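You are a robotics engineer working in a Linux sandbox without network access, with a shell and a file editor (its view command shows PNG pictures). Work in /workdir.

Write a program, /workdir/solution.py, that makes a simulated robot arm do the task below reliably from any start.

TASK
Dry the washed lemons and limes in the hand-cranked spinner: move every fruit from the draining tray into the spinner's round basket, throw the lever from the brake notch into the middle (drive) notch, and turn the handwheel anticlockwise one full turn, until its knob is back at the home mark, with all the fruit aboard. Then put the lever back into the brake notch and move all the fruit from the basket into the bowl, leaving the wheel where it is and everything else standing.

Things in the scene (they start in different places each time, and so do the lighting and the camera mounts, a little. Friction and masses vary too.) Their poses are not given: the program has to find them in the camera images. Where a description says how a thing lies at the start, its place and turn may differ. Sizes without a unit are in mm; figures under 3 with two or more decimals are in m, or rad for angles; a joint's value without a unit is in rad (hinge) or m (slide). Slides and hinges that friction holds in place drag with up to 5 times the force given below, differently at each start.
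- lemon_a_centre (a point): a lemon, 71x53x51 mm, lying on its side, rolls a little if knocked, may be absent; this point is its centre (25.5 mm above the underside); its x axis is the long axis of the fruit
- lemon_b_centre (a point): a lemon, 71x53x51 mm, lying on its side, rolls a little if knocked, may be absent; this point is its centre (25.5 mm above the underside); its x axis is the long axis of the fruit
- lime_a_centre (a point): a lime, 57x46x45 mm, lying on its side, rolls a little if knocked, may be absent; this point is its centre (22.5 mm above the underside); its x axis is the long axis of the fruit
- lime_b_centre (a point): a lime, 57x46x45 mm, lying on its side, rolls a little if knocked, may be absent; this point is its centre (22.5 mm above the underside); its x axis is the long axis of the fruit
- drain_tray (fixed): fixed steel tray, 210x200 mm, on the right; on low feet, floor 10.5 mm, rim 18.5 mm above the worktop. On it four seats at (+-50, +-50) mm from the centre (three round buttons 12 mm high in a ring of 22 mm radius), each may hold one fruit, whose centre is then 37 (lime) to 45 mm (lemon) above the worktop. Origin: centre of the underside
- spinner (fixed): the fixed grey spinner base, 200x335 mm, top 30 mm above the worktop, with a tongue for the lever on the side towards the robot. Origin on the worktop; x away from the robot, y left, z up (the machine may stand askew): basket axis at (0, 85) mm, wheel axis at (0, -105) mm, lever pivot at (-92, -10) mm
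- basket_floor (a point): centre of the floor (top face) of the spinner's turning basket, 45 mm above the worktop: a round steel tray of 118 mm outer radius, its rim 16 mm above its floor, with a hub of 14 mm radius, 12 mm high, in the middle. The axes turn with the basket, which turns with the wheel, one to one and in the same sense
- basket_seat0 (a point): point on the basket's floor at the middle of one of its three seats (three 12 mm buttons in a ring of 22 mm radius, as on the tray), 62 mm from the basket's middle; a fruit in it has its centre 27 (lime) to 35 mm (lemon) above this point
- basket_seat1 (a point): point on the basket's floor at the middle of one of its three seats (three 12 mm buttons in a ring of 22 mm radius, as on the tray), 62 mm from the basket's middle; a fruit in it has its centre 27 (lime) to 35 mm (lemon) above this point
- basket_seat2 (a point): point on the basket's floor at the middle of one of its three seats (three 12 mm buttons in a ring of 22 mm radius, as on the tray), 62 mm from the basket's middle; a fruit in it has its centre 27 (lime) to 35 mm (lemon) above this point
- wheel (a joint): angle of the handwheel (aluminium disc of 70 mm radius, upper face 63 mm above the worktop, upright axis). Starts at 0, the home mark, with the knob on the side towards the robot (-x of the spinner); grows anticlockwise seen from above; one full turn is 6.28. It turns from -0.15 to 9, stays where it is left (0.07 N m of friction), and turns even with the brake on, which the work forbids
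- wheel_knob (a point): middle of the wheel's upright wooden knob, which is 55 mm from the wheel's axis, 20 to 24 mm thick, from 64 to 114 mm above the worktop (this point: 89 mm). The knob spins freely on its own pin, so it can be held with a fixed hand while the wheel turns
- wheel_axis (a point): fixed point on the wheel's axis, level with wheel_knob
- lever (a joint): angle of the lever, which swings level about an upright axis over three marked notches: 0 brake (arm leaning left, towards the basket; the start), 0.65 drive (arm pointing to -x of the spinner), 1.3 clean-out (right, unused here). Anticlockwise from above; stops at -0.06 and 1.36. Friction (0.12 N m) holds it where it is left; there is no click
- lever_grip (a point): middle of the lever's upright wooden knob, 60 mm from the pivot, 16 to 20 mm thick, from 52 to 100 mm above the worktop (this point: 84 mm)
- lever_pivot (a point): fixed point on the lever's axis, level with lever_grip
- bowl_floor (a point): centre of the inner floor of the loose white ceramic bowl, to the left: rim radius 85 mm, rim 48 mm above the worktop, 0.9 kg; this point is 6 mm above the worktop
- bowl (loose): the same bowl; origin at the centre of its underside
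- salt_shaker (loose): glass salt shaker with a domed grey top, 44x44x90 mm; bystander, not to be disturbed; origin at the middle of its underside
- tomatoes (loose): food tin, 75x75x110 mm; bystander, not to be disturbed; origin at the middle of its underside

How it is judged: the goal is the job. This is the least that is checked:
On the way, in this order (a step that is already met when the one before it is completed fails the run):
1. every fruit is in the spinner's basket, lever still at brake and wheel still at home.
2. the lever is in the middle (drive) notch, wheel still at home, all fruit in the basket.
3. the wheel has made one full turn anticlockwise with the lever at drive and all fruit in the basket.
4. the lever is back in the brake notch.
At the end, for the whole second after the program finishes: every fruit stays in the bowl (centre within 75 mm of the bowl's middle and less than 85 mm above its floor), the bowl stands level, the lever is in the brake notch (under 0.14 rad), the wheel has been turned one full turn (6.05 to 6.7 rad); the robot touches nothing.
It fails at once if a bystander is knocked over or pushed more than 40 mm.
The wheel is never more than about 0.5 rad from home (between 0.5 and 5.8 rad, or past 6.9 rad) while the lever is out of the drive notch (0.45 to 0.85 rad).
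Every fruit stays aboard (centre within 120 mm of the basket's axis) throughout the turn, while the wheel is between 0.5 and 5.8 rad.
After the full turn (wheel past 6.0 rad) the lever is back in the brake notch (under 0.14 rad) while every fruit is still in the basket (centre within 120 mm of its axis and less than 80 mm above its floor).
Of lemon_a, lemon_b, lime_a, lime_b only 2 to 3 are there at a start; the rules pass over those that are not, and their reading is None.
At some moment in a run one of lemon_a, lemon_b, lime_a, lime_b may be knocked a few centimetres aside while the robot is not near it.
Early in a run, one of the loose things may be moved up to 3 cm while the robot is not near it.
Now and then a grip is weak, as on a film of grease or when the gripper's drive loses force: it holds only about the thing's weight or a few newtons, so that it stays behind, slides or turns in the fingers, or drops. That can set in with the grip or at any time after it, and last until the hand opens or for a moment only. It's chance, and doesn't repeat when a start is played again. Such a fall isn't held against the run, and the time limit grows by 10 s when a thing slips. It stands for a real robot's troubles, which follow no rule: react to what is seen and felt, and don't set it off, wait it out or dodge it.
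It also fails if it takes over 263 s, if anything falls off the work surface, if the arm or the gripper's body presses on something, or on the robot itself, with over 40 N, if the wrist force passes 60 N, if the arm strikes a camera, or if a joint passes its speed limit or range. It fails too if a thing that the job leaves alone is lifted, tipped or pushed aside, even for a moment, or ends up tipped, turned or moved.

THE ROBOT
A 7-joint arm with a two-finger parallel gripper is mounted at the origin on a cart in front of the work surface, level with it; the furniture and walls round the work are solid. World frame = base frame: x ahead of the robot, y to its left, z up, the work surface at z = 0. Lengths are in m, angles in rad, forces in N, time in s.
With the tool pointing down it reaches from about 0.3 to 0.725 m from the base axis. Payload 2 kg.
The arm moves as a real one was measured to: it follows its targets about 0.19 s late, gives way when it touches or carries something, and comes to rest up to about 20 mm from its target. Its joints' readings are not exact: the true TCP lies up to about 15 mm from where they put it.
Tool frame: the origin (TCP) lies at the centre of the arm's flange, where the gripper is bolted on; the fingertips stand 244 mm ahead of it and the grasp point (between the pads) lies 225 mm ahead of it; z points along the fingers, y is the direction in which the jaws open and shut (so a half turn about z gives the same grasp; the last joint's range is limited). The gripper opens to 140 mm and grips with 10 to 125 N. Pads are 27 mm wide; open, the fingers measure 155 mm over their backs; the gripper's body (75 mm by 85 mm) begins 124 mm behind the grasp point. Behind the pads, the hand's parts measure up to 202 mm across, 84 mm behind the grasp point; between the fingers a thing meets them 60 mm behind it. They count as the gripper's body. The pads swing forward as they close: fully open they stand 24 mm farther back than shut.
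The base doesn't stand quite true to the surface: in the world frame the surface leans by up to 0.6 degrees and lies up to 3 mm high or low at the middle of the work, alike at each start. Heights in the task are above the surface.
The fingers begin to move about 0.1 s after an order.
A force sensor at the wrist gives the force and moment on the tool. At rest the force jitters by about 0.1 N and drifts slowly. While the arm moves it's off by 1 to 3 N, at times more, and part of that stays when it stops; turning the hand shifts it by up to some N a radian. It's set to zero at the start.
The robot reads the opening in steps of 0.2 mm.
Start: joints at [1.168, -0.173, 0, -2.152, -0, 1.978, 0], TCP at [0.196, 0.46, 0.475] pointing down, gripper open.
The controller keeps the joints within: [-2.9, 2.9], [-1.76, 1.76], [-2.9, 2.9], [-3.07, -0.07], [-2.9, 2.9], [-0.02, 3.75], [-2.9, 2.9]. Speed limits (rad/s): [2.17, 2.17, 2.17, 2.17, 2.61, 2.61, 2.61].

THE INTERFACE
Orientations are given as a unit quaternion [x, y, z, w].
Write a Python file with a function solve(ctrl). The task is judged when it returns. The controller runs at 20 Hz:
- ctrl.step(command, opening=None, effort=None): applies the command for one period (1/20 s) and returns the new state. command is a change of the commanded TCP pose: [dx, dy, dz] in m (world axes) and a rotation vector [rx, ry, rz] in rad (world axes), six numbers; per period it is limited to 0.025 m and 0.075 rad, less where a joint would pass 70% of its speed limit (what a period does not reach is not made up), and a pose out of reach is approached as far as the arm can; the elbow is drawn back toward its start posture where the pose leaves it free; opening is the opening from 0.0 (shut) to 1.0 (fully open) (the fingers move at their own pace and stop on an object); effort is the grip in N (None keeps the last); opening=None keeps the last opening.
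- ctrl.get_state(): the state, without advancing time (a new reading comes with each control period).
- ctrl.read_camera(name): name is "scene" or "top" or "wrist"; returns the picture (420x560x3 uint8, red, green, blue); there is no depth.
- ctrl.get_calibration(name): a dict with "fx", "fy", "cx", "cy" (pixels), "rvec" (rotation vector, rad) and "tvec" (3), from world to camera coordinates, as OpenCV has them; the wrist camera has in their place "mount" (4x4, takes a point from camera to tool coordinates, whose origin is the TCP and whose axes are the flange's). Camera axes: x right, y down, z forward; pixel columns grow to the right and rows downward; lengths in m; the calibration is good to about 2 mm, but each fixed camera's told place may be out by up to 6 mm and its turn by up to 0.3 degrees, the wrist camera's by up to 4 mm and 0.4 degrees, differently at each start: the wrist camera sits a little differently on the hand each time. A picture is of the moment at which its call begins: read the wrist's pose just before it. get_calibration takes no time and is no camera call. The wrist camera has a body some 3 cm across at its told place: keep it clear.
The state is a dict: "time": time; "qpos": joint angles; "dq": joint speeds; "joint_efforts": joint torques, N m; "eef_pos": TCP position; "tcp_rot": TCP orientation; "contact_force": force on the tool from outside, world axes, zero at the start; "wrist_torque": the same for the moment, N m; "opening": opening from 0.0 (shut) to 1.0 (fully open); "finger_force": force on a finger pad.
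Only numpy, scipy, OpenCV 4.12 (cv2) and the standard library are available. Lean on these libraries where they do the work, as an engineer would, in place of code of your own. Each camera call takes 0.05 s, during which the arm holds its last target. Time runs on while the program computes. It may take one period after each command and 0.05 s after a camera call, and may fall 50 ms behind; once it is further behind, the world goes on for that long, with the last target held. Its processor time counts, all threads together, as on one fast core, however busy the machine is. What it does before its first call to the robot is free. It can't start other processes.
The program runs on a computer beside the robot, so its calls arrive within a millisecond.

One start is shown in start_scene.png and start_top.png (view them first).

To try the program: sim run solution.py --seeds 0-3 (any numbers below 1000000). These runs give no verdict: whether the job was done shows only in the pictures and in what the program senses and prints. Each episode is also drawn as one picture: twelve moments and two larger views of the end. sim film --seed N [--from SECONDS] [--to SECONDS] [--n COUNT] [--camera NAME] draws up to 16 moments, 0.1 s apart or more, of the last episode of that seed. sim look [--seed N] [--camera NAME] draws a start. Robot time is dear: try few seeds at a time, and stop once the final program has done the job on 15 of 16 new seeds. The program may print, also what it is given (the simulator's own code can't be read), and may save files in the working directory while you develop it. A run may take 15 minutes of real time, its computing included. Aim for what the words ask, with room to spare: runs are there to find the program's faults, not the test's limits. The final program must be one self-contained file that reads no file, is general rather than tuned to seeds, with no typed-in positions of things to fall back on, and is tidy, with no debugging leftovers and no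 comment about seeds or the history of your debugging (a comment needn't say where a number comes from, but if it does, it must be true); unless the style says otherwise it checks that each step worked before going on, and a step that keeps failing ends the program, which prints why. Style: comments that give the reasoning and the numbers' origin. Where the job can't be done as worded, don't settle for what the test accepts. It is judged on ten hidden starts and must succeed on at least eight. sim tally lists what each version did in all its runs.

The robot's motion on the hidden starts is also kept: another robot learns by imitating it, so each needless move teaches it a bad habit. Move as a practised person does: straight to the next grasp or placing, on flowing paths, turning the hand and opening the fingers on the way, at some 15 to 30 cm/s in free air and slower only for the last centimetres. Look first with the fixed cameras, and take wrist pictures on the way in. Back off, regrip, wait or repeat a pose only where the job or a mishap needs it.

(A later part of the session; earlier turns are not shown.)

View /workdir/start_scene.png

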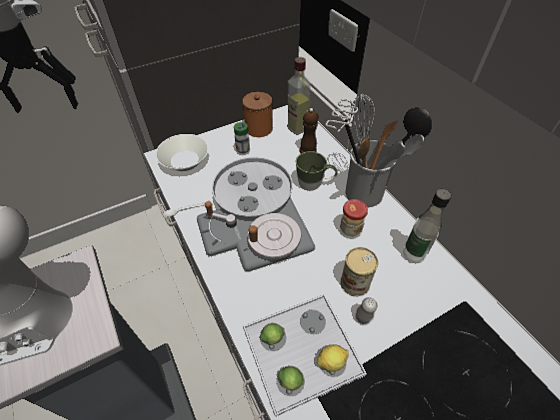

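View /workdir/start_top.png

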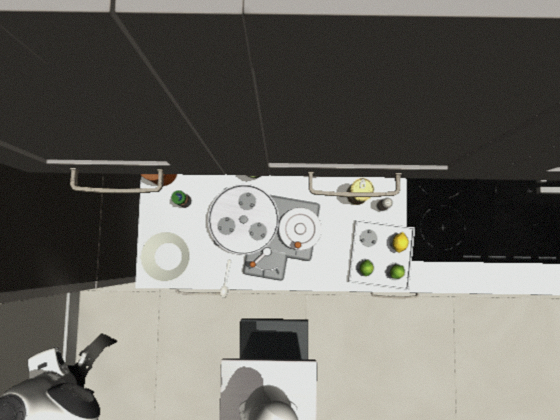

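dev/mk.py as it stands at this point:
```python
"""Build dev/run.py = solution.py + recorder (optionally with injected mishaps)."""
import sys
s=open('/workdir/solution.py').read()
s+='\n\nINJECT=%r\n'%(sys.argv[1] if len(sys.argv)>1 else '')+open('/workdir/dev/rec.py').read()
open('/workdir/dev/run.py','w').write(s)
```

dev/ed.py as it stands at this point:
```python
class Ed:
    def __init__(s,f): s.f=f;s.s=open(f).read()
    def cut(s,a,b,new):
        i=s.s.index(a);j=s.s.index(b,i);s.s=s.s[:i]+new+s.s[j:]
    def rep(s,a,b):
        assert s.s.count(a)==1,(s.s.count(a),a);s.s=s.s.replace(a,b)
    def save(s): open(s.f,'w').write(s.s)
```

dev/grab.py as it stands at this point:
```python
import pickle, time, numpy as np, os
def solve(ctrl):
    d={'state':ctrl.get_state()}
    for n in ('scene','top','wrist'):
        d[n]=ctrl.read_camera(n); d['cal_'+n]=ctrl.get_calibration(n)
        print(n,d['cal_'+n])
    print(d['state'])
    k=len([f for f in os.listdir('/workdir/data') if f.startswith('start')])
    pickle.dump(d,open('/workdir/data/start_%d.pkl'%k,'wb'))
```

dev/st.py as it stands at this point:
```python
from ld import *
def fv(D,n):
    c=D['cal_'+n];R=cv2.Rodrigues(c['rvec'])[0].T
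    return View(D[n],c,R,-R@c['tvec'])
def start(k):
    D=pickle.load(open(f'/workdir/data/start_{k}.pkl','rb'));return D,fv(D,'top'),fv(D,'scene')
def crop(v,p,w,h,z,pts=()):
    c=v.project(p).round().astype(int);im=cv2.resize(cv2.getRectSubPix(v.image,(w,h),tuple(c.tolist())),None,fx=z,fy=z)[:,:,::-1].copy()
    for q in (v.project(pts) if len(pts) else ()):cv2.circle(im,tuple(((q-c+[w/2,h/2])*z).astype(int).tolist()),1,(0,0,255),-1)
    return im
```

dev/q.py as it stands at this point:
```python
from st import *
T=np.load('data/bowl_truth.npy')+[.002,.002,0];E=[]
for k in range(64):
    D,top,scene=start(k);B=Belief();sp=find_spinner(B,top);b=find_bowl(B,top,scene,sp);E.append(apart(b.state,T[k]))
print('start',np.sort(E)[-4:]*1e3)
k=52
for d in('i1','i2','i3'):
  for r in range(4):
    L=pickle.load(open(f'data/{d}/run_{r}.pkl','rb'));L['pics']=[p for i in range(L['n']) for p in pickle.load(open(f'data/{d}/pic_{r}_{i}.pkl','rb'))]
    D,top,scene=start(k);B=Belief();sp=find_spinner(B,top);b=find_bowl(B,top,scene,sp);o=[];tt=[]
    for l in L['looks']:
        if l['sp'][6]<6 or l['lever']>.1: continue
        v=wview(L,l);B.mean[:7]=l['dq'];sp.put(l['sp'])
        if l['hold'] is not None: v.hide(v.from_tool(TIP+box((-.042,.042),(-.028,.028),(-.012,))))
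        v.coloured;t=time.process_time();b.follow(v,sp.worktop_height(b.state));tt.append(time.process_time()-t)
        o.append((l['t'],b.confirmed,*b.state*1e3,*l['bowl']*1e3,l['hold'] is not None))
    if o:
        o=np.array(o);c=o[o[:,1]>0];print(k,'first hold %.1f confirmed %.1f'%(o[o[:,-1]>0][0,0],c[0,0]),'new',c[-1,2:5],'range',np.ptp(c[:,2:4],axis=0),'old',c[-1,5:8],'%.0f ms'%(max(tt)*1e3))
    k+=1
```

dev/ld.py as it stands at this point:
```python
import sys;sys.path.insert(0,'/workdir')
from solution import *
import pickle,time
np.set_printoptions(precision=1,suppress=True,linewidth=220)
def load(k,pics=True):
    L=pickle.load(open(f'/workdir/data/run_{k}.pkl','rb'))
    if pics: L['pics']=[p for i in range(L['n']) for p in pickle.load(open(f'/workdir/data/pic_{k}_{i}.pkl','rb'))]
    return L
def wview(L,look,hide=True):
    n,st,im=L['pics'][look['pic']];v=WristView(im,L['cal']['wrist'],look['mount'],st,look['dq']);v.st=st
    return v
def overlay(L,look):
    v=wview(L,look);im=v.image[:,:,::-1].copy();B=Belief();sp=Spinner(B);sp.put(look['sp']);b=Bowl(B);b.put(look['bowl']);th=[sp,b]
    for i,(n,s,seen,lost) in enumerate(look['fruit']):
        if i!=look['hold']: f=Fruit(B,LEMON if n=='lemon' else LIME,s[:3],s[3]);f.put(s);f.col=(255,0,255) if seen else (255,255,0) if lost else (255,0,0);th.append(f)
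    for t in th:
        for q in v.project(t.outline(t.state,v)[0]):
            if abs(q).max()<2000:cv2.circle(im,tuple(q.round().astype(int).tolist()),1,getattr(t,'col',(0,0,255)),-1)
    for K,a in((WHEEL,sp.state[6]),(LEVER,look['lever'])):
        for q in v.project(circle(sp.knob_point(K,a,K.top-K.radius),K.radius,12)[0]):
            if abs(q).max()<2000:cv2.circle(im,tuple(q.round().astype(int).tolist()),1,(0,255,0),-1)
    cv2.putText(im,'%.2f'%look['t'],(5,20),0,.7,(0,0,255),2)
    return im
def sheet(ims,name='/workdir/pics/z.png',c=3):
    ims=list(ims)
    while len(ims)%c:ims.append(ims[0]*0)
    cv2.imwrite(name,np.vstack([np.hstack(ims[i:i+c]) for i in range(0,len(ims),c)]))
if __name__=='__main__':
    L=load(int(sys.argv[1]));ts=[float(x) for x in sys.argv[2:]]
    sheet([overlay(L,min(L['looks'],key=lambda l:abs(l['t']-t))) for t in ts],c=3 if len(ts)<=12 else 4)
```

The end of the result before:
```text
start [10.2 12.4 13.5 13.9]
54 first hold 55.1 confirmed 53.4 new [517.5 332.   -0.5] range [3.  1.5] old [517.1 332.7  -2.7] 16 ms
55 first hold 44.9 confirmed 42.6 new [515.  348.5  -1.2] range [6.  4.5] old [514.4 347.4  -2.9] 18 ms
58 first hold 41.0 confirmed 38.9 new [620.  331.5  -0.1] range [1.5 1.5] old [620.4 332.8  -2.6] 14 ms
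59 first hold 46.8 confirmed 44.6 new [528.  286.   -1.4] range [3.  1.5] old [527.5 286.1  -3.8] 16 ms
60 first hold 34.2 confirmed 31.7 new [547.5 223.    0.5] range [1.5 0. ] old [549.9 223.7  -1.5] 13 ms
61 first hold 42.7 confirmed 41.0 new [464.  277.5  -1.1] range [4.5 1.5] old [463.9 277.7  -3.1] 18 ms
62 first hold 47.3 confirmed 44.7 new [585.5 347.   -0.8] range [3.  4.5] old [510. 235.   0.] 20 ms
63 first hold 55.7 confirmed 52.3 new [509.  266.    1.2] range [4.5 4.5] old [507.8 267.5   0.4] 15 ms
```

```bash
cd /workdir && awk 'length>110{print FNR": "length}' solution.py; python3 dev/mk.py && time sim run dev/run.py --seeds 20,24,32,52; for k in 0 1 2 3; do echo == $k; grep -v " travel [0-3]\.[0-9] " data/ev_$k.txt; done
```

```text
seed 20: ran (60.93 s, 0.33 s of it while the program computed)
  peaks (forces smoothed over 0.04 s; joint_speed as a share of its limit): {'wrist_N': 6.58, 'joint_speed': 0.49}
  printed:
    59.33 !! done: the fruit is spun and lies in the bowl
    log 2
seed 24: ran (47.28 s, 0.28 s of it while the program computed)
  peaks (forces smoothed over 0.04 s; joint_speed as a share of its limit): {'wrist_N': 7.19, 'joint_speed': 0.53}
  printed:
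    45.73 !! done: the fruit is spun and lies in the bowl
    log 1
seed 32: ran (45.99 s, 0.29 s of it while the program computed)
  peaks (forces smoothed over 0.04 s; joint_speed as a share of its limit): {'wrist_N': 12.41, 'joint_speed': 0.5}
  printed:
    44.42 !! done: the fruit is spun and lies in the bowl
    log 3
seed 52: ran (45.8 s, 0.35 s of it while the program computed)
  peaks (forces smoothed over 0.04 s; joint_speed as a share of its limit): {'wrist_N': 4.86, 'joint_speed': 0.51}
  printed:
    44.25 !! done: the fruit is spun and lies in the bowl
    log 0
seed 20 drawn, picture: /workdir/pics/film_79_20.png
seed 24 drawn, picture: /workdir/pics/film_79_24.png
seed 32 drawn, picture: /workdir/pics/film_79_32.png
seed 52 drawn, picture: /workdir/pics/film_79_52.png
4 run
== 0
5.25 pick lime True [ 460.2 -323.8   37.9 3051.5  996.4] [-0.3 11.2 49. ] F [ 0.3  0.6 -0.6]
8.45 placed; wheel -0.003
11.75 pick lemon True [ 560.  -330.    48.2 1991.1  960.3] [-0.8 13.1 47.9] F [0.8 0.4 1. ]
15.30 placed; wheel 0.002
19.45 swing lever True 0.632 gap 16.9 F [ 0.5  1.9 -2.1] trim [-0.8 -0.9  4.9]
19.75 set lever 0.632
26.45 swing wheel True 6.270 gap 20.5 F [-0.6  1.3  0.4] trim [0.1 0.5 4.3]
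26.75 set wheel 6.267
30.65 swing lever True 0.019 gap 16.9 F [-1.6 -1.5 -0.2] trim [6.  6.5 4.5]
30.95 set lever 0.019
34.35 pick lime True [ 575.5   22.5   72.4 7144.9  973.4] [-1.9 11.7 43.1] F [ 0.4 -0.5  0.1]
37.65 placed; wheel 6.272
40.20 pick lemon True [ 593.4  126.6   77.5 6001.2  972.3] [ 0.2 13.7 49. ] F [-0.5 -0.2  2.1]
42.95 placed; wheel 6.264
44.25 !! done: the fruit is spun and lies in the bowl
== 1
5.08 pick lemon True [ 444.7 -313.6   45.3 1756.6  975.5] [-1.4 14.4 50.2] F [-0.3  0.4 -0.2]
8.72 placed; wheel -0.005
12.57 pick lime True [ 447.1 -416.1   39.2 1636.7  987.2] [ 1.8  8.6 42.9] F [-1.4 -0.1  3.3]
16.62 placed; wheel 0.010
20.68 swing lever True 0.630 gap 16.9 F [ 0.1  3.4 -1.3] trim [-1.2 -5.5  4.7]
20.98 set lever 0.630
28.38 swing wheel True 6.266 gap 20.5 F [ 1.9  2.7 -2.3] trim [-0.1 -3.6  4.7]
28.68 set wheel 6.274
33.02 swing lever True 0.020 gap 16.9 F [-2.  -2.9  0.3] trim [5.9 9.3 4.8]
33.33 set lever 0.030
36.02 pick lemon True [ 603.3   44.9   78.6 6276.   983.7] [-0.4 14.3 49.7] F [-1.1  0.7  1.3]
39.23 placed; wheel 6.273
41.77 pick lime True [ 604.1  158.3   72.3 6318.3  994.8] [ 0.8 10.3 42.4] F [0.1 0.8 2.6]
44.17 travel 11.7 pose [544.  341.8  39.    5.1] err [-0.8  1.1 -2.1  0.3] F [-1.4  1.4  2.2]
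44.42 placed; wheel 6.280
45.73 !! done: the fruit is spun and lies in the bowl
== 2
5.22 pick lime True [ 515.7 -330.2   38.3 3071.3 1001.6] [ 0.  12.  42.6] F [ 1.4 -0.7  0.7]
8.43 placed; wheel 0.000
12.12 pick lemon True [ 521.2 -429.3   47.6  913.7  976.3] [-1.8 12.8 49.5] F [0.7 0.2 0.3]
16.07 placed; wheel -0.000
20.27 pick lime True [  420.4  -434.8    40.6 -2642.6  1000.1] [-1.9  9.6 42.9] F [0.1 1.8 4. ]
24.27 placed; wheel -0.004
29.02 swing lever True 0.633 gap 16.9 F [ 1.7 -0.6 -1.1] trim [-1.  -1.9  4.9]
29.32 set lever 0.643
36.62 swing wheel True 6.263 gap 20.5 F [ 4.1  1.1 -3.5] trim [ 0.  -4.2  4.5]
36.92 set wheel 6.274
40.83 swing lever True 0.020 gap 16.9 F [ 0.9 -2.3  0.5] trim [2.6 4.6 4.6]
41.12 set lever 0.020
43.83 pick lime True [ 575.2   35.4   72.7 6372.2  996.3] [-0.4 11.3 42.4] F [ 1.5 -0.6  2. ]
46.88 placed; wheel 6.284
49.38 pick lemon True [ 574.7  145.5   77.6 6145.1  969.9] [-0.7 13.6 49.7] F [ 2.3 -0.2  0.9]
52.17 placed; wheel 6.263
55.12 pick lime True [ 670.9   85.2   73.9 6114.4  999.1] [-0.9 11.1 42.6] F [-1.1 -1.4  3.8]
58.02 placed; wheel 6.270
59.33 !! done: the fruit is spun and lies in the bowl
== 3
5.08 pick lime True [ 459.  -311.7   35.2  834.   984. ] [-0.7  8.9 42. ] F [-1.1  0.   0.1]
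8.28 placed; wheel 0.008
11.53 pick lemon True [ 554.4 -302.    47.5 2984.6  943.6] [-2.  11.7 50.2] F [-0.7  0.9  1.2]
15.03 placed; wheel 0.001
19.52 swing lever True 0.630 gap 16.9 F [-0.2  3.  -2.2] trim [-1.1 -6.   5.1]
19.82 set lever 0.620
27.18 swing wheel True 6.268 gap 20.3 F [ 0.5  2.3 -1.4] trim [-0.4 -3.5  4.6]
27.48 set wheel 6.279
31.62 swing lever True 0.020 gap 16.9 F [-3.7 -4.2  0.5] trim [ 8.3 11.6  4.5]
31.93 set lever 0.020
34.42 pick lime True [ 573.2   36.    72.3 6177.6  965. ] [-0.7 11.6 42. ] F [-0.4  0.7  0.4]
37.67 placed; wheel 6.304
40.27 pick lemon True [ 581.2  144.3   77.1 6290.8  965.1] [ 0.6 14.2 49.9] F [-0.7  0.3  1.3]
43.08 placed; wheel 6.295
44.42 !! done: the fruit is spun and lies in the bowl

real	5m32.304s
user	0m0.038s
sys	0m0.019s
```

```bash
cd /workdir && cat > dev/ends.py <<'E'
import sys,glob,cv2,numpy as np
ims=[]
for s in sys.argv[1:]:
    f=max(glob.glob(f'/workdir/pics/film_*_{s}.png'),key=lambda f:int(f.split('_')[1]));im=cv2.imread(f)
    a=np.hstack([im[675:1125,:600],cv2.resize(im[830:1000,730:1050],(847,450))]);a=cv2.resize(a,None,fx=.68,fy=.68,interpolation=cv2.INTER_AREA)
    cv2.putText(a,s,(5,40),0,.9,(0,0,255),2);ims.append(a)
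if len(ims)%2:ims.append(ims[0]*0)
cv2.imwrite('/workdir/pics/z.png',np.vstack([np.hstack(ims[i:i+2]) for i in range(0,len(ims),2)]))
E
python3 dev/ends.py 20 24 32 52; sim tally | tail -3; sed -n 1,90p solution.py
```

View /workdir/pics/z.png

```text
version 10, dev/grab.py: 36 runs, on seeds 28-63; peak wrist force 0 N, highest fall 0 mm, largest shift of a thing to be left alone 0 mm
version 11, dev/run.py: 4 runs, on seeds 20,24,32,52; peak wrist force 12 N, highest fall 8 mm, largest shift of a thing to be left alone 0 mm
The program as it stands hasn't run.
"""Dry lemons and limes in a hand-cranked spinner and move them to a bowl.

Seeing: every thing is an outline of known size that is fitted to the edges in
a picture. The fixed cameras give the first estimates, good to about a
centimetre. Wrist pictures taken on the way refine them in one Kalman filter,
which also learns the errors of the arm's joint readings.

Moving: the fingertips follow smooth arches (rise, cross and descend, all
overlapping) towards goals that the pictures keep correcting.

Lengths are in m, angles in rad. A pose is (x, y, z, yaw) of the point between
the fingertips, with the hand pointing down.
"""
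from collections import deque, namedtuple
from copy import copy
from functools import cached_property

import cv2
import numpy as np
from scipy.linalg import block_diag
from scipy.optimize import approx_fprime, least_squares, linear_sum_assignment
from scipy.spatial.transform import Rotation

cv2.setNumThreads(1)  # the time of all threads is charged, so more gain nothing

# ---- The things. Sizes are the task's, or measured in wrist pictures. ---------
BASKET_AXIS = np.array([0.0, 0.085, 0.045])  # spinner frame, on the basket's floor
BASKET_RADIUS, BASKET_RIM = 0.118, 0.016
SEAT_RING = 0.062
SEAT_BEARINGS = np.arange(3) * 2 * np.pi / 3  # seen with the wheel at home
WHEEL_CENTRE, WHEEL_RADIUS = np.array([0.0, -0.105, 0.063]), 0.070
LEVER_PIVOT, BASE_TOP = np.array([-0.092, -0.010, 0.0]), 0.030
BRAKE, DRIVE, FULL_TURN = 0.0, 0.65, 2 * np.pi
BOWL_RIM = (0.081, 0.048)  # inner radius (measured), height
BOWL_FLOOR = (0.0455, 0.006)  # radius (measured), height
TRAY_HALF, TRAY_FLOOR, TRAY_RIM = (0.105, 0.100), 0.0105, 0.0185
SEAT_DISC = 0.0302  # radius (measured) of the dark disc under each seat's buttons

# half_length and radius are those of the ellipsoid that matches the outline,
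# without the pointed ends; roundness is how much that size varies with the view.
# seated is the centre's height above a seat. depth is how far the fingertips
# reach below the centre, which leaves them 5 mm or more above the buttons.
Kind = namedtuple("Kind", "name half_length radius roundness seated depth hues")
LEMON = Kind("lemon", 0.0330, 0.0258, 0.03, 0.034, 0.013, (38, 67))
LIME = Kind("lime", 0.0260, 0.0226, 0.01, 0.027, 0.010, (67, 100))
WOOD_HUES = (12, 36)  # measured hues: wood 18-28, lemons 42-62, limes 70-92 degrees

# zero is the bearing of the knob's arm in the spinner's frame at joint angle 0;
# doubt is how far from the hand's angle it may have stayed behind.
Knob = namedtuple("Knob", "name pivot arm zero doubt radius bottom top")
WHEEL = Knob("wheel", tuple(WHEEL_CENTRE[:2]), 0.055, np.pi, np.pi, 0.011, 0.064, 0.114)
LEVER = Knob("lever", tuple(LEVER_PIVOT[:2]), 0.060, np.pi - DRIVE, 0.8, 0.009, 0.052, 0.100)

# ---- The robot ---------------------------------------------------------------
PERIOD = 0.05
STROKE = 0.140
TIP = np.array([0.0, 0.0, 0.242])  # fingertips in the tool frame, round a fruit
PAD_HALF_WIDTH, PAD_THICKNESS = 0.0135, 0.0075
KNUCKLE = 0.031  # (202 - 140) / 2 mm: what the linkage adds outside each pad
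REACH = (0.30, 0.76)  # the task's 0.725 m holds at any height; low down there is a little more
UP = np.array([0.0, 0.0, 1.0])

# ---- The manner of working ---------------------------------------------------
CRUISE_HEIGHT = 0.145  # of the fingertips: 30 mm over the wheel's knob, the tallest thing passed
CARRY_HEIGHT = 0.160  # a held fruit hangs 15 mm below the fingertips
CRUISE_SPEED, LIFT_SPEED, CRANK_SPEED = 0.28, 0.18, 0.09  # m/s
STRETCH_SPEED = 0.18  # m/s towards or away from the base, which is all the elbow allows far out
TURN_SPEED = 1.0  # rad/s
MAX_YAW = 1.75  # keeps the camera off the utensils at the back
MAX_TWIST = 2.4  # hand against arm; the elbow's swing adds some 0.2 at the last joint, which stops at 2.9
FRUIT_GRIP, KNOB_GRIP = 30.0, 50.0  # N; a fruit weighs about 1 N, a knob drags with up to 10 N
APPROACH_SLACK, RELEASE_SLACK = 0.028, 0.014  # opening beyond a thing's width
KNOB_DEPTH = 0.028  # fingertips below a knob's top, which keeps them above the basket's rim
SOFT_TOUCH, FIRM_TOUCH, BLOCKED = 2.5, 6.0, 12.0  # N; in a free descent the reading wanders by 1.5
LOWEST_TIPS = 0.015  # over the worktop, which clears the spoon that lies there
PICTURE_INTERVAL = 0.25
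TRIES = 5


class Failure(Exception):
    """A step of the job could not be done."""


# ---- Geometry ----------------------------------------------------------------
def unit(angle):
    """Level unit vector(s) with the given bearing."""
    return np.stack([np.cos(angle), np.sin(angle), np.zeros_like(angle)], axis=-1)


def turned(yaw):
```

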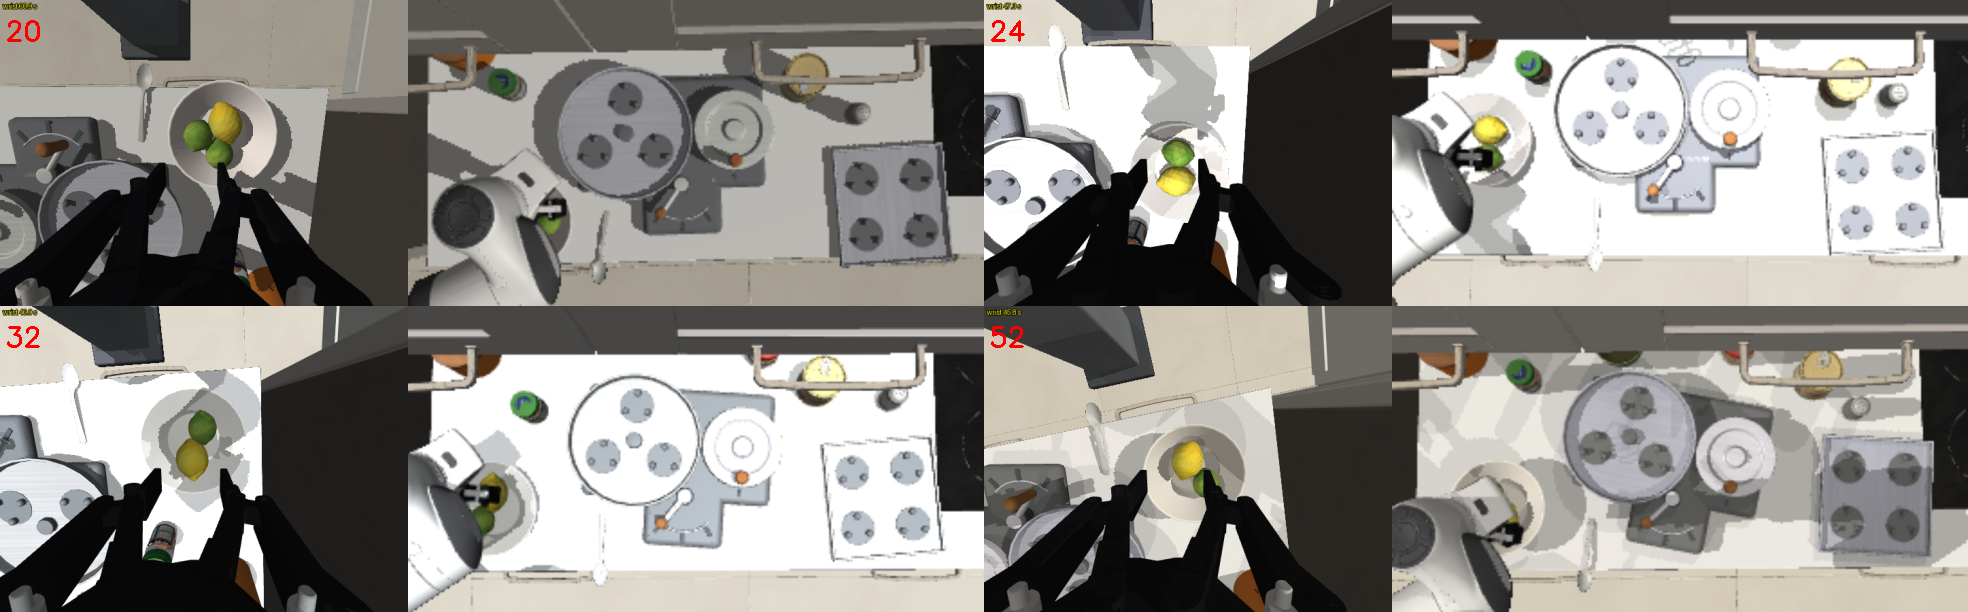

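```bash
cd /workdir && cat > dev/p11.py <<'E'
from ed import Ed
e=Ed('/workdir/solution.py')
e.rep('''centimetre. Wrist pictures taken on the way refine them in one Kalman filter,
which also learns the errors of the arm's joint readings.''','''centimetre. Wrist pictures taken on the way refine them; spinner, tray and fruit
share one Kalman filter, which also learns the errors of the joint readings.''')
e.rep("# the task's 0.725 m holds at any height; low down there is a little more","# the task says about 0.725 m; low down the links allow a little more")
e.rep("# m/s towards or away from the base, which is all the elbow allows far out","# m/s towards or away from the base; far out the elbow cannot keep up with more")
e.rep("# over the worktop, which clears the spoon that lies there","# over the worktop, to stay above flat things on it such as the spoon")
e.save()
E
cd dev && python3 p11.py && cd .. && sed -n '/^class Tray/,/^Sighting/p;/^def worktop_grid/,/^# ---- The job/p' solution.py
```

```text
class Tray(Thing):
    """Followed because a stray fruit tends to end up against its rim. State: origin, yaw."""

    edge_noise = 5.0  # the rim shows several edges side by side
    CORNERS = np.array([(1, 1, 1), (-1, 1, 1), (-1, -1, 1), (1, -1, 1)]) * [*TRAY_HALF, TRAY_RIM]
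    SIDES = list(zip(CORNERS, np.roll(CORNERS, -1, axis=0)))
    EDGES = join([circle(seat, SEAT_DISC, 14) for seat in grid((-0.05, 0.05), (-0.05, 0.05), [TRAY_FLOOR])]
                 + [line(start, end, 8) for start, end in SIDES])

    def __init__(self, belief):
        super().__init__(belief, np.zeros(4), [0.01, 0.01, 0.004, 0.05])
        self.fits = 0

    def outline(self, state, view):
        return shifted(self.EDGES @ turned(state[3]).T, state[:3])

    def follow(self, view):
        """Two wrist pictures are enough; more would let a wrong edge gain weight."""
        if self.fits < 2 and self.share_in(view) > 0.6:
            view, steps = view.without_colour(), np.linspace(-0.021, 0.021, 15)
            shift = self.best_shift([view], grid(steps, steps))[1]
            self.fits += self.fit(view, self.state + [*shift, 0.0], (4, 2), least=0.3)

    def surface(self):
        rim = np.vstack([np.linspace(start, end, 30) for start, end in self.SIDES])
        floor = grid(*(np.linspace(-half, half, 18) for half in TRAY_HALF), [TRAY_FLOOR])
        return np.vstack([rim, floor]) @ turned(self.state[3]).T + self.position


class Bowl(Thing):
    """White on white. The light decides whether its wall looks darker or brighter
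    than the worktop, so its edges are matched either way round."""

    EDGES = join([circle(BOWL_RIM[1] * UP, BOWL_RIM[0] + 0.002, 48),  # the middle of a 4 mm lip
                  circle(BOWL_FLOOR[1] * UP, BOWL_FLOOR[0], 24)])

    def __init__(self, belief):
        super().__init__(belief, np.zeros(3), [0.01] * 3)
        self.confirmed = False

    def outline(self, state, view):
        return shifted(self.EDGES, state)

    def holds(self, point):
        """Three fruit side by side lie up to 45 mm from the middle."""
        return apart(point, self.state) < 0.065

    def follow(self, view, height):
        """Update from a wrist picture. The search covers the fixed cameras' error
        and the 30 mm by which the bowl may be moved."""
        self.put([height], first=2)
        if self.share_in(view) < 0.4:
            return
        steps = np.linspace(-0.051, 0.051, 35)
        shifts = grid(steps, steps)
        score = view.without_colour().agreement(self.seen(view), shifts, either_side=True)
        shift = shifts[score.argmax()]
        # Shadows score up to 0.4 as well, but never far ahead of the next best place.
        if score.max() > max(0.25, 1.5 * score[apart(shifts, shift) > 0.015].max()):
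            self.put(self.state + (0.5 * shift if self.confirmed else shift))  # averages the scatter
            self.confirmed = True

    def surface(self):
        rings = np.linspace(BOWL_FLOOR, BOWL_RIM, 9)
        return np.vstack([circle(self.state + z * UP, r, 60)[0] for r, z in rings])


class Bystander(Thing):
    """An upright cylinder that is darker than the worktop."""

    def __init__(self, radius, height, near):
        super().__init__(Belief(), near, [0.01] * 3)
        self.radius, self.height = radius, height

    def outline(self, state, view):
        away = np.arctan2(*(state - view.origin)[1::-1])
        left, up = self.radius * unit(away + np.pi / 2), self.height * UP
        half = np.linspace(-1.3, 1.3, 10) + away
        return join([line(state - left, state - left + up, 8), arc(state + up, self.radius, half),
                     line(state + left + up, state + left, 8), arc(state, self.radius, half + np.pi)])

    def surface(self):
        """Its top edge, widened: with the usual 8 mm of room that allows for the
        30 mm by which it may be moved after it was seen."""
        return circle(self.state + self.height * UP, self.radius + 0.022, 36)[0]


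Sighting = namedtuple("Sighting", "pixel yaw")
def worktop_grid(step):
    """Places in front of the robot that the arm can reach."""
    points = grid(np.arange(REACH[0], REACH[1], step), np.arange(-REACH[1], REACH[1], step))
    return points[np.hypot(points[:, 0], points[:, 1]) < REACH[1]]


def find_spinner(belief, top):
    places = worktop_grid(0.006)
    places = places[np.abs(places[:, 1]) < 0.22]  # tray and bowl stand on its two sides
    trial, found = Spinner(Belief()), []
    for yaw in np.arange(-0.48, 0.5, 0.08):
        score, place = trial.best_shift([top], places, np.array([0, 0, 0, yaw, 0, 0, 0]))
        found.append((score, *place, yaw))
    trial.put(max(found)[1:])
    if not trial.fit(top, reaches=(3, 2)):
        raise Failure("the spinner is not to be seen")
    # The fit shares the camera's own error, so its small covariance is not kept.
    spinner = Spinner(belief)
    spinner.put([*trial.state[:2], 0.0, trial.yaw])
    return spinner


def find_bowl(belief, top, scene, spinner):
    places = worktop_grid(0.005)
    places = places[places[:, 1] > spinner.to_world(BASKET_AXIS)[1] + BASKET_RADIUS]
    bowl = Bowl(belief)
    scores = [view.agreement(bowl.seen(view), places, either_side=True) for view in (top, scene)]

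    def support(place):
        """From both cameras, whose errors put the bowl up to 25 mm apart."""
        return np.mean([score[apart(places, place) < 0.025].max() for score in scores])

    bowl.put(max((places[score.argmax()] for score in scores), key=support))
    if support(bowl.state) < 0.35:  # it is over 0.5 even where the light burns the bowl out
        raise Failure("the bowl is not to be seen")
    return bowl


def find_fruit(belief, top, scene):
    """Fruit on the tray. Both cameras must put it in the same place at the
    tray's height, which rules out the tin's yellow lid and the green crockery, and
    so allows for small patches: lit from one side, a lime shows 0.7 of its size."""
    fruit = []
    for kind in (LEMON, LIME):
        height = TRAY_FLOOR + kind.seated
        others = [scene.at_height(sighting.pixel, height) for sighting in sight_fruit(scene, kind, 0.55)]
        for sighting in sight_fruit(top, kind, 0.55):
            point = top.at_height(sighting.pixel, height)
            if any(apart(point, other) < 0.028 for other in others):
                fruit.append(Fruit(belief, kind, point, sighting.yaw))
    if not 2 <= len(fruit) <= 3:
        raise Failure(f"{len(fruit)} fruit seen on the tray instead of two or three")
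    return fruit


def find_tray(belief, top, fruit):
    """The tray's middle is at most 71 mm, a seat's distance, from that of the fruit."""
    steps = np.linspace(-0.072, 0.072, 37)
    places = grid(steps, steps) + np.mean([one.position for one in fruit], axis=0) * [1, 1, 0]
    tray, view, found = Tray(belief), top.without_colour(), []
    for yaw in np.arange(-0.35, 0.36, 0.05):
        score, place = tray.best_shift([view], places, np.array([0, 0, 0, yaw]))
        found.append((score, *place, yaw))
    tray.put(max(found)[1:])
    return tray


def find_clutter(view, fruit):
    """Mask of the coloured things that are not fruit. Half hidden, the olive mug
    would pass for a lemon that is being looked for."""
    mask = view.coloured.copy()
    for one in fruit:
        pixel = view.project(one.position).round().astype(int).tolist()
        cv2.circle(mask, pixel, round(0.06 * view.scale(one.position)), 0, -1)
    return cv2.dilate(mask, np.ones((5, 5)))


def find_bystanders(top, scene, spinner):
    """The tin and the salt shaker, searched for behind the wheel and the tray.
    The shaker's outline is that of its body, without the dome."""
    behind = spinner.to_world(WHEEL_CENTRE * [1, 1, 0]) + (0.1, -0.15, 0.0)
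    shifts = grid(np.arange(-0.1, 0.13, 0.004), np.arange(-0.22, 0.22, 0.004))
    tin, salt = Bystander(0.0375, 0.110, behind), Bystander(0.020, 0.080, behind)
    # The cupboards may hide either from above; the shaker needs both views to be
    # told from its shadow.
    tin.put(behind + tin.best_shift([scene], shifts)[1])
    salt.put(behind + salt.best_shift([scene, scene, top], shifts)[1])
    return tin, salt


# ---- The arm -----------------------------------------------------------------
class Stroke:
    """A move from rest to rest, with smooth ramps up to and down from its speed."""

    RAMP = 0.6

    def __init__(self, start, way_time):
        """way_time is the way divided by the top speed."""
        self.start, self.way_time = start, max(way_time, 0.2)
        self.end = start + self.way_time + self.RAMP

    def done(self, time):
        """Share of the way covered."""
        def run_up(t):
            u = np.clip(t / self.RAMP, 0, 1)
            return self.RAMP * (u ** 3 - u ** 4 / 2) + max(t - self.RAMP, 0)

        t = time - self.start
        return (run_up(t) - run_up(t - self.way_time)) / self.way_time


class Arm:
    """Makes the fingertips follow a target pose despite friction and load."""

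    # The controller allows 70 %, but spends some of that on drawing the elbow back.
    JOINT_STEP = 0.55 * PERIOD * np.array([2.17] * 4 + [2.61] * 3)
    # Stiffness and friction are from a model fitted to recorded moves. The friction
    # (N m) is 80 % of the fitted one, so that making up for it does not overshoot.
    JOINT_STIFFNESS = np.diag([40.0, 30, 50, 25, 35, 25, 10])
    TOOL_STIFFNESS = np.diag([320.0] * 3 + [13.0] * 3)
    FRICTION = np.array([0.45, 0.9, 0.45, 0.55, 0.7, 0.55, 0.36])
    GAIN, TRIM_RATE = 0.5, 0.7  # half of what makes that model ring at 2 Hz
    PUSH_RATE = 4.0  # a held knob damps the arm, which allows this faster integrator

    def __init__(self, ctrl, belief):
        self.ctrl, self.belief = ctrl, belief
        self.joint_errors = belief.joint_errors
        self.take(ctrl.get_state())
        self.sent = self.state["eef_pos"], Rotation.from_quat(self.state["tcp_rot"])
        self.target, self.expected, self.velocity = self.pose, self.pose[:3], np.zeros(3)
        self.pending = deque([self.expected] * 3, maxlen=3)
        self.trim = 0.0045 * UP  # the measured sag over the worktop; the rest is learnt
        self.feedback, self.heading = np.zeros(3), np.zeros(7)
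        self.push, self.push_along = 0.0, np.zeros(3)
        self.gap_order, self.effort = STROKE, None

    def take(self, state):
        """Work out the true pose. New joint errors are blended in, to avoid jolts."""
        self.state = state
        self.joint_errors += 0.3 * (self.belief.joint_errors - self.joint_errors)
        rotation, origin, self.jacobian = flange(state["qpos"] + self.joint_errors)
        self.pose = np.append(origin + rotation @ TIP, np.arctan2(rotation[1, 0], rotation[0, 0]))
        self.reading_shift = state["eef_pos"] - origin
        self.reading_turn = Rotation.from_quat(state["tcp_rot"]) * Rotation.from_matrix(rotation.T)

    @property
    def time(self):
        return self.ctrl.get_state()["time"]

    @property
    def gap(self):
        return self.state["opening"] * STROKE

    @property
    def force(self):
        return self.state["contact_force"]

    def send(self, move):
        """Command the target, which has just changed by move. Returns the part of
        the way that is left for the next period."""
        # Lean into each joint's friction, the way that joint last had to turn:
        # for the move, or as the controller draws the elbow back.
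        jacobian, inverse = self.jacobian, np.linalg.pinv(self.jacobian)
        elbow_drift = (np.eye(7) - inverse @ jacobian) @ self.state["dq"] * PERIOD
        turns = inverse @ [*move[:3], 0, 0, move[3]] + elbow_drift
        self.heading = np.clip(self.heading + turns / 0.004, -1, 1)
        stiffness = self.JOINT_STIFFNESS + jacobian.T @ self.TOOL_STIFFNESS @ jacobian
        lean = jacobian @ np.linalg.solve(stiffness, self.FRICTION * self.heading)

        upright = Rotation.from_euler("xz", [np.pi, self.target[3]])
        position = self.target[:3] - upright.apply(TIP) + self.reading_shift + self.feedback + lean[:3]
        turn = Rotation.from_rotvec(lean[3:]) * self.reading_turn * upright * self.sent[1].inv()
        # The controller would drop what it cannot reach in a period, so the step
        # is shortened here and the rest follows in the next.
        command = np.append(position - self.sent[0], turn.as_rotvec())
        command /= max(1.0, np.linalg.norm(command[:3]) / 0.0245, np.linalg.norm(command[3:]) / 0.073,
                       np.max(np.abs(inverse @ command) / self.JOINT_STEP))
        self.sent = self.sent[0] + command[:3], Rotation.from_rotvec(command[3:]) * self.sent[1]
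        self.take(self.ctrl.step(command, self.gap_order / STROKE, self.effort))
        return position - self.sent[0]

    def step(self, target=None, along=None):
        """One period towards target. along is the only direction in which a held
        knob lets the hand move; across it the arm is left to give way."""
        previous, before = self.target, self.state["time"]
        if target is not None:
            self.target = target
        left = self.send(self.target - previous)
        periods = max(1, round((self.state["time"] - before) / PERIOD))
        elapsed = periods * PERIOD
        self.velocity = (self.target - previous)[:3] / elapsed

        # The measured lag is two periods' delay, then a third of the rest per
        # period. Only what the arm misses beyond that is fed back.
        for held in [previous[:3]] * (periods - 1) + [self.target[:3] - left]:
            self.pending.append(held)
            self.expected = self.expected + (self.pending[0] - self.expected) / 3
        miss = self.expected - self.pose[:3]
        if along is None:
            self.trim = np.clip(self.trim + self.TRIM_RATE * elapsed * miss, -0.025, 0.025)
            self.push *= 0.5  # unwinds as the fingers open, so the hand does not spring on
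        else:
            miss, self.push_along = along * (along @ miss), along
            self.push = np.clip(self.push + self.PUSH_RATE * elapsed * (along @ miss), -0.045, 0.045)
        self.feedback = self.trim + self.GAIN * miss + self.push * self.push_along

    def wait(self, seconds):
        for _ in range(round(seconds / PERIOD)):
            self.step()

    def settle(self, tolerance, seconds):
        """Let the arm catch up with its target."""
        for _ in range(round(seconds / PERIOD)):
            if np.linalg.norm((self.target - self.pose)[:3]) < tolerance:
                return
            self.step()

    def brake(self):
        """Run out gently, but do not go on down towards what may have changed."""
        if self.velocity[2] < -0.02 and self.pose[2] < CRUISE_HEIGHT:
            self.halt()
            return
        velocity = np.append(self.velocity, 0.0)
        for share in (0.8, 0.6, 0.4, 0.2):
            self.step(self.target + share * PERIOD * velocity)

    def halt(self):
        """Stop at once, by taking back the lead that the target has over the hand."""
        self.target = np.append(self.pose[:3] + 0.001 * UP, self.target[3])
        self.expected = self.target[:3]
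        self.pending.extend([self.expected] * 3)
        self.feedback, self.heading = self.trim, np.zeros(7)
        self.step()

    def close(self, effort):
        """Shut the fingers; False if they stand on something without their force."""
        self.gap_order, self.effort = 0.0, effort
        self.wait(0.15)  # the fingers start 0.1 s late
        for _ in range(12):  # time enough for the whole stroke
            before = self.gap
            self.step()
            firm = self.state["finger_force"] > effort / 2
            if abs(before - self.gap) < 0.0005 and (firm or self.gap < 0.005):
                return True
        return False

    def grip(self, effort):
        """Take hold, afresh if the first grip feels weak; returns the gap."""
        open_gap = self.gap_order
        if not self.close(effort):
            print("the grip feels weak")
            self.release(open_gap)
            self.close(effort)
        return self.gap

    def release(self, gap):
        self.gap_order = gap
        self.wait(0.25)


# ---- Where the fingers fit ---------------------------------------------------
def in_hand_frame(points, place, yaw):
    """Distances from the hand's middle along the pads and across them, and heights."""
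    local = (points - [place[0], place[1], 0.0]) @ turned(yaw)
    return np.abs(local[:, 0]), np.abs(local[:, 1]), local[:, 2]


def finger_room(points, pose, gap):
    """Least distance between the points and the fingers as they come down to
    pose and close. Some 45 mm above the tips the fingers widen to the knuckles."""
    along, across, z = in_hand_frame(points, pose, pose[3])
    height = z - pose[2]
    outside = gap / 2 + np.interp(height, [0.045, 0.07], [PAD_THICKNESS, KNUCKLE])
    return np.max([along - PAD_HALF_WIDTH, across - outside, -2 * height], axis=0).min(initial=1.0)


def plan_grasp(fruit, obstacles, yaw_now, turn_cost):
    """(pose, gap) for taking a fruit: across its waist if there is room, and with
    little turning. The costs only rank these wishes: 3 mm of room is a must, 8 mm
    comes next, and the waist matters more on a lemon than on a round lime."""
    kind, options = fruit.kind, []
    obstacles = obstacles[apart(obstacles, fruit.state) < 0.1]
    skew_cost = 25 if kind is LEMON else 9
    # (slack, depth, cost): as usual, with the fingers less open, and shallow as well.
    manners = (APPROACH_SLACK, kind.depth, 0), (0.016, kind.depth, 4), (0.016, 0.005, 9)
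    for skew in [wrap(yaw_now - fruit.state[3], np.pi), *np.arange(-5, 7) * np.pi / 12]:
        width = 2 * np.hypot(kind.half_length * np.sin(skew), kind.radius * np.cos(skew))
        yaw = yaw_now + wrap(fruit.state[3] + skew - yaw_now, np.pi)
        if abs(yaw) > MAX_YAW or abs(yaw - np.arctan2(fruit.state[1], fruit.state[0])) > MAX_TWIST:
            yaw -= np.copysign(np.pi, yaw)
        yaw_cost = skew_cost * abs(skew) + turn_cost * abs(yaw - yaw_now)
        for slack, depth, cost in manners:
            pose = np.array([*fruit.state[:2], max(fruit.state[2] - depth, LOWEST_TIPS), yaw])
            room = finger_room(obstacles, pose, width + slack)
            cost += 8000 * max(0.0, 0.003 - room) + 2000 * max(0.0, 0.008 - room)
            options.append((cost + yaw_cost, pose, width + slack))
    return min(options, key=lambda option: option[0])[1:]


def plan_release(kind, hold, spots, obstacles, previous):
    """The pose at which to let go over the best of the spots (resting centre, yaw,
    cost in mm of fall): as low as the fruit and the opening fingers allow. A change
    from the previous pose has to save more fall than the detour is worth."""
    centres = np.array([spot[0] for spot in spots])
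    middle = centres.mean(axis=0)
    obstacles = obstacles[apart(obstacles, middle) < apart(centres, middle).max() + 0.05]
    options = []
    for centre, yaw, cost in spots:
        along, across, z = in_hand_frame(obstacles, centre, yaw)
        inside = 1 - (along / kind.half_length) ** 2 - (across / kind.radius) ** 2
        resting = np.max((z + kind.radius * np.sqrt(np.abs(inside)))[inside > 0], initial=centre[2])
        under = (along < PAD_HALF_WIDTH + 0.004) & (across > kind.radius - 0.004) \
            & (across < kind.radius + RELEASE_SLACK / 2 + PAD_THICKNESS + 0.003)
        tips = np.max(z[under] + 0.002, initial=resting - hold.depth)
        pose = np.array([*(centre - hold.along * unit(yaw))[:2], tips, yaw])
        if previous is not None:
            cost += 250 * apart(pose, previous) + 20 * abs(yaw - previous[3])
        options.append((cost + 1000 * (tips + hold.depth - centre[2]), pose))
    return min(options, key=lambda option: option[0])[1]


# ---- The job -----------------------------------------------------------------
```

```bash
cd /workdir && awk 'length>110{print FNR": "length}' solution.py; md5sum solution.py; sim run solution.py --seeds 100-103 | grep -v drawn; python3 dev/ends.py 100 101 102 103
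```

View /workdir/pics/z.png

```text
2ccdc36345fce5f940101cb22ec2227c  solution.py
seed 100: ran (59.64 s, 0.29 s of it while the program computed)
  peaks (forces smoothed over 0.04 s; joint_speed as a share of its limit): {'wrist_N': 5.58, 'joint_speed': 0.53}
  printed:
    done: the fruit is spun and lies in the bowl
seed 101: ran (64.99 s, 0.34 s of it while the program computed)
  peaks (forces smoothed over 0.04 s; joint_speed as a share of its limit): {'wrist_N': 7.16, 'joint_speed': 0.54}
  printed:
    done: the fruit is spun and lies in the bowl
seed 102: ran (48.98 s, 0.23 s of it while the program computed)
  peaks (forces smoothed over 0.04 s; joint_speed as a share of its limit): {'wrist_N': 10.84, 'joint_speed': 0.51}
  printed:
    done: the fruit is spun and lies in the bowl
seed 103: ran (1.62 s, 0.17 s of it while the program computed)
  peaks (forces smoothed over 0.04 s; joint_speed as a share of its limit): {'wrist_N': 0.03, 'joint_speed': 0.0}
  printed:
    stopped: 4 fruit seen on the tray instead of two or three
4 run
Traceback (most recent call last):
  File "/workdir/dev/ends.py", line 4, in <module>
    f=max(glob.glob(f'/workdir/pics/film_*_{s}.png'),key=lambda f:int(f.split('_')[1]));im=cv2.imread(f)
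ValueError: max() iterable argument is empty
```

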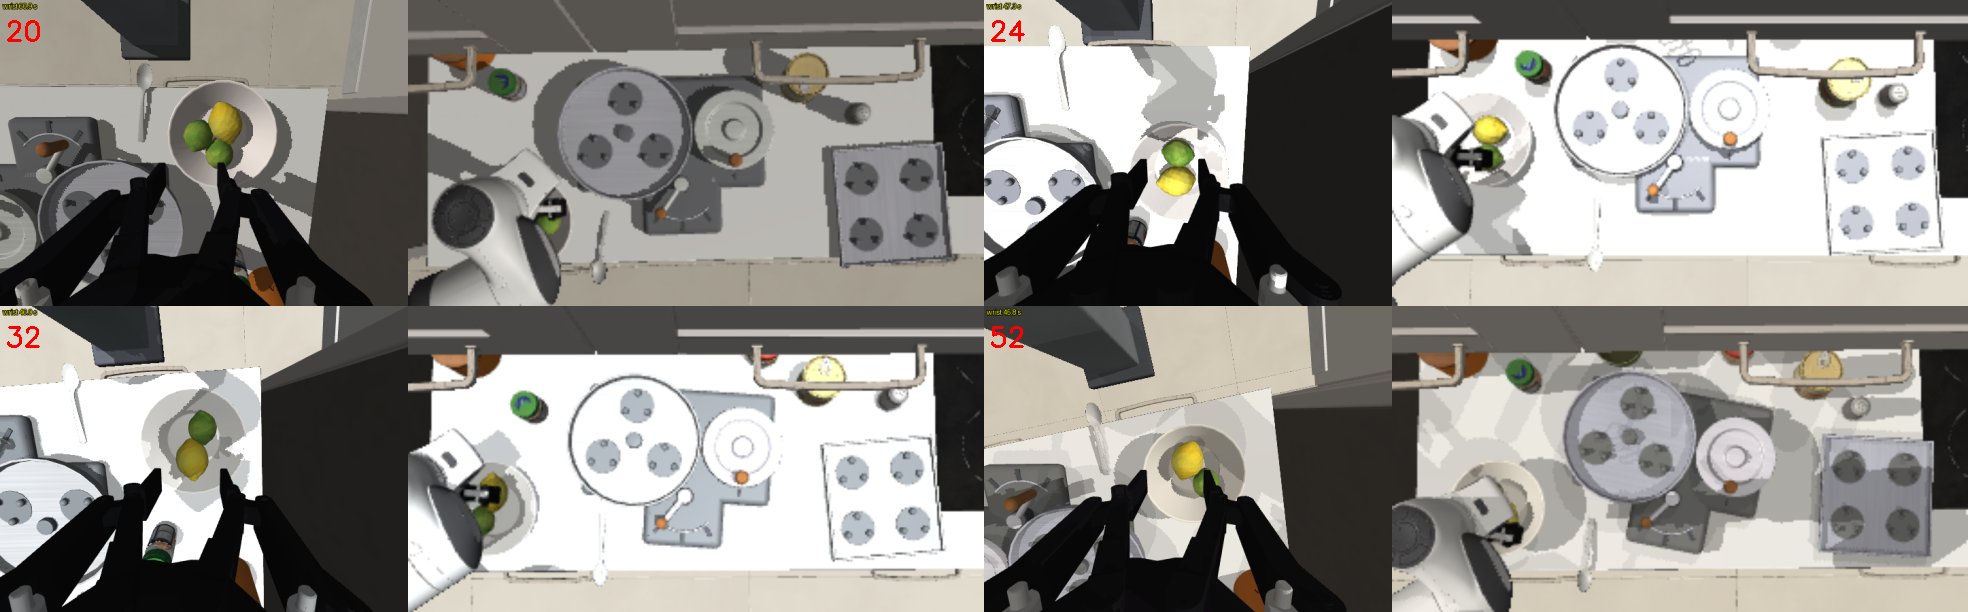

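```bash
cd /workdir && ls pics | tail -8; sed -i 's/k=16/k=64/' dev/grab.py && sim run dev/grab.py --seeds 103 | grep file; sim run dev/grab.py --seeds 64-99,104-163 | grep -E "^seed .*ran|file" | paste - - | awk '{print $2,$NF}' > data/map.txt; wc -l data/map.txt
export OMP_NUM_THREADS=1 OPENBLAS_NUM_THREADS=1; cat > dev/q.py <<'E'
from st import *
D,top,scene=start(64);ims=[]
for v in(top,scene):
    im=cv2.resize(v.image[:,:,::-1],None,fx=1.7,fy=1.7)
    for kind in(LEMON,LIME):
        for s in sight_fruit(v,kind,.55):
            print(kind.name,v.at_height(s.pixel,.041)*1e3);cv2.circle(im,tuple((s.pixel*1.7).astype(int).tolist()),4,(0,0,255) if kind is LEMON else (255,0,0),-1)
    ims.append(im)
sheet(ims,c=2)
E
python3 dev/q.py
```

View /workdir/pics/z.png

```text
s.png
w0.png
w1.png
w2.png
z.png
z11.png
z2.png
z27.png
    file 64
96 data/map.txt
lemon [ 450.4 -304.    41. ]
lemon [ 738.2 -239.9   41. ]
lime [ 545.1 -304.2   41. ]
lime [ 549.2 -402.9   41. ]
lemon [ 447.4 -321.2   41. ]
lemon [ 736.7 -223.6   41. ]
lime [ 545.7 -422.1   41. ]
lime [ 541.5 -322.8   41. ]
```

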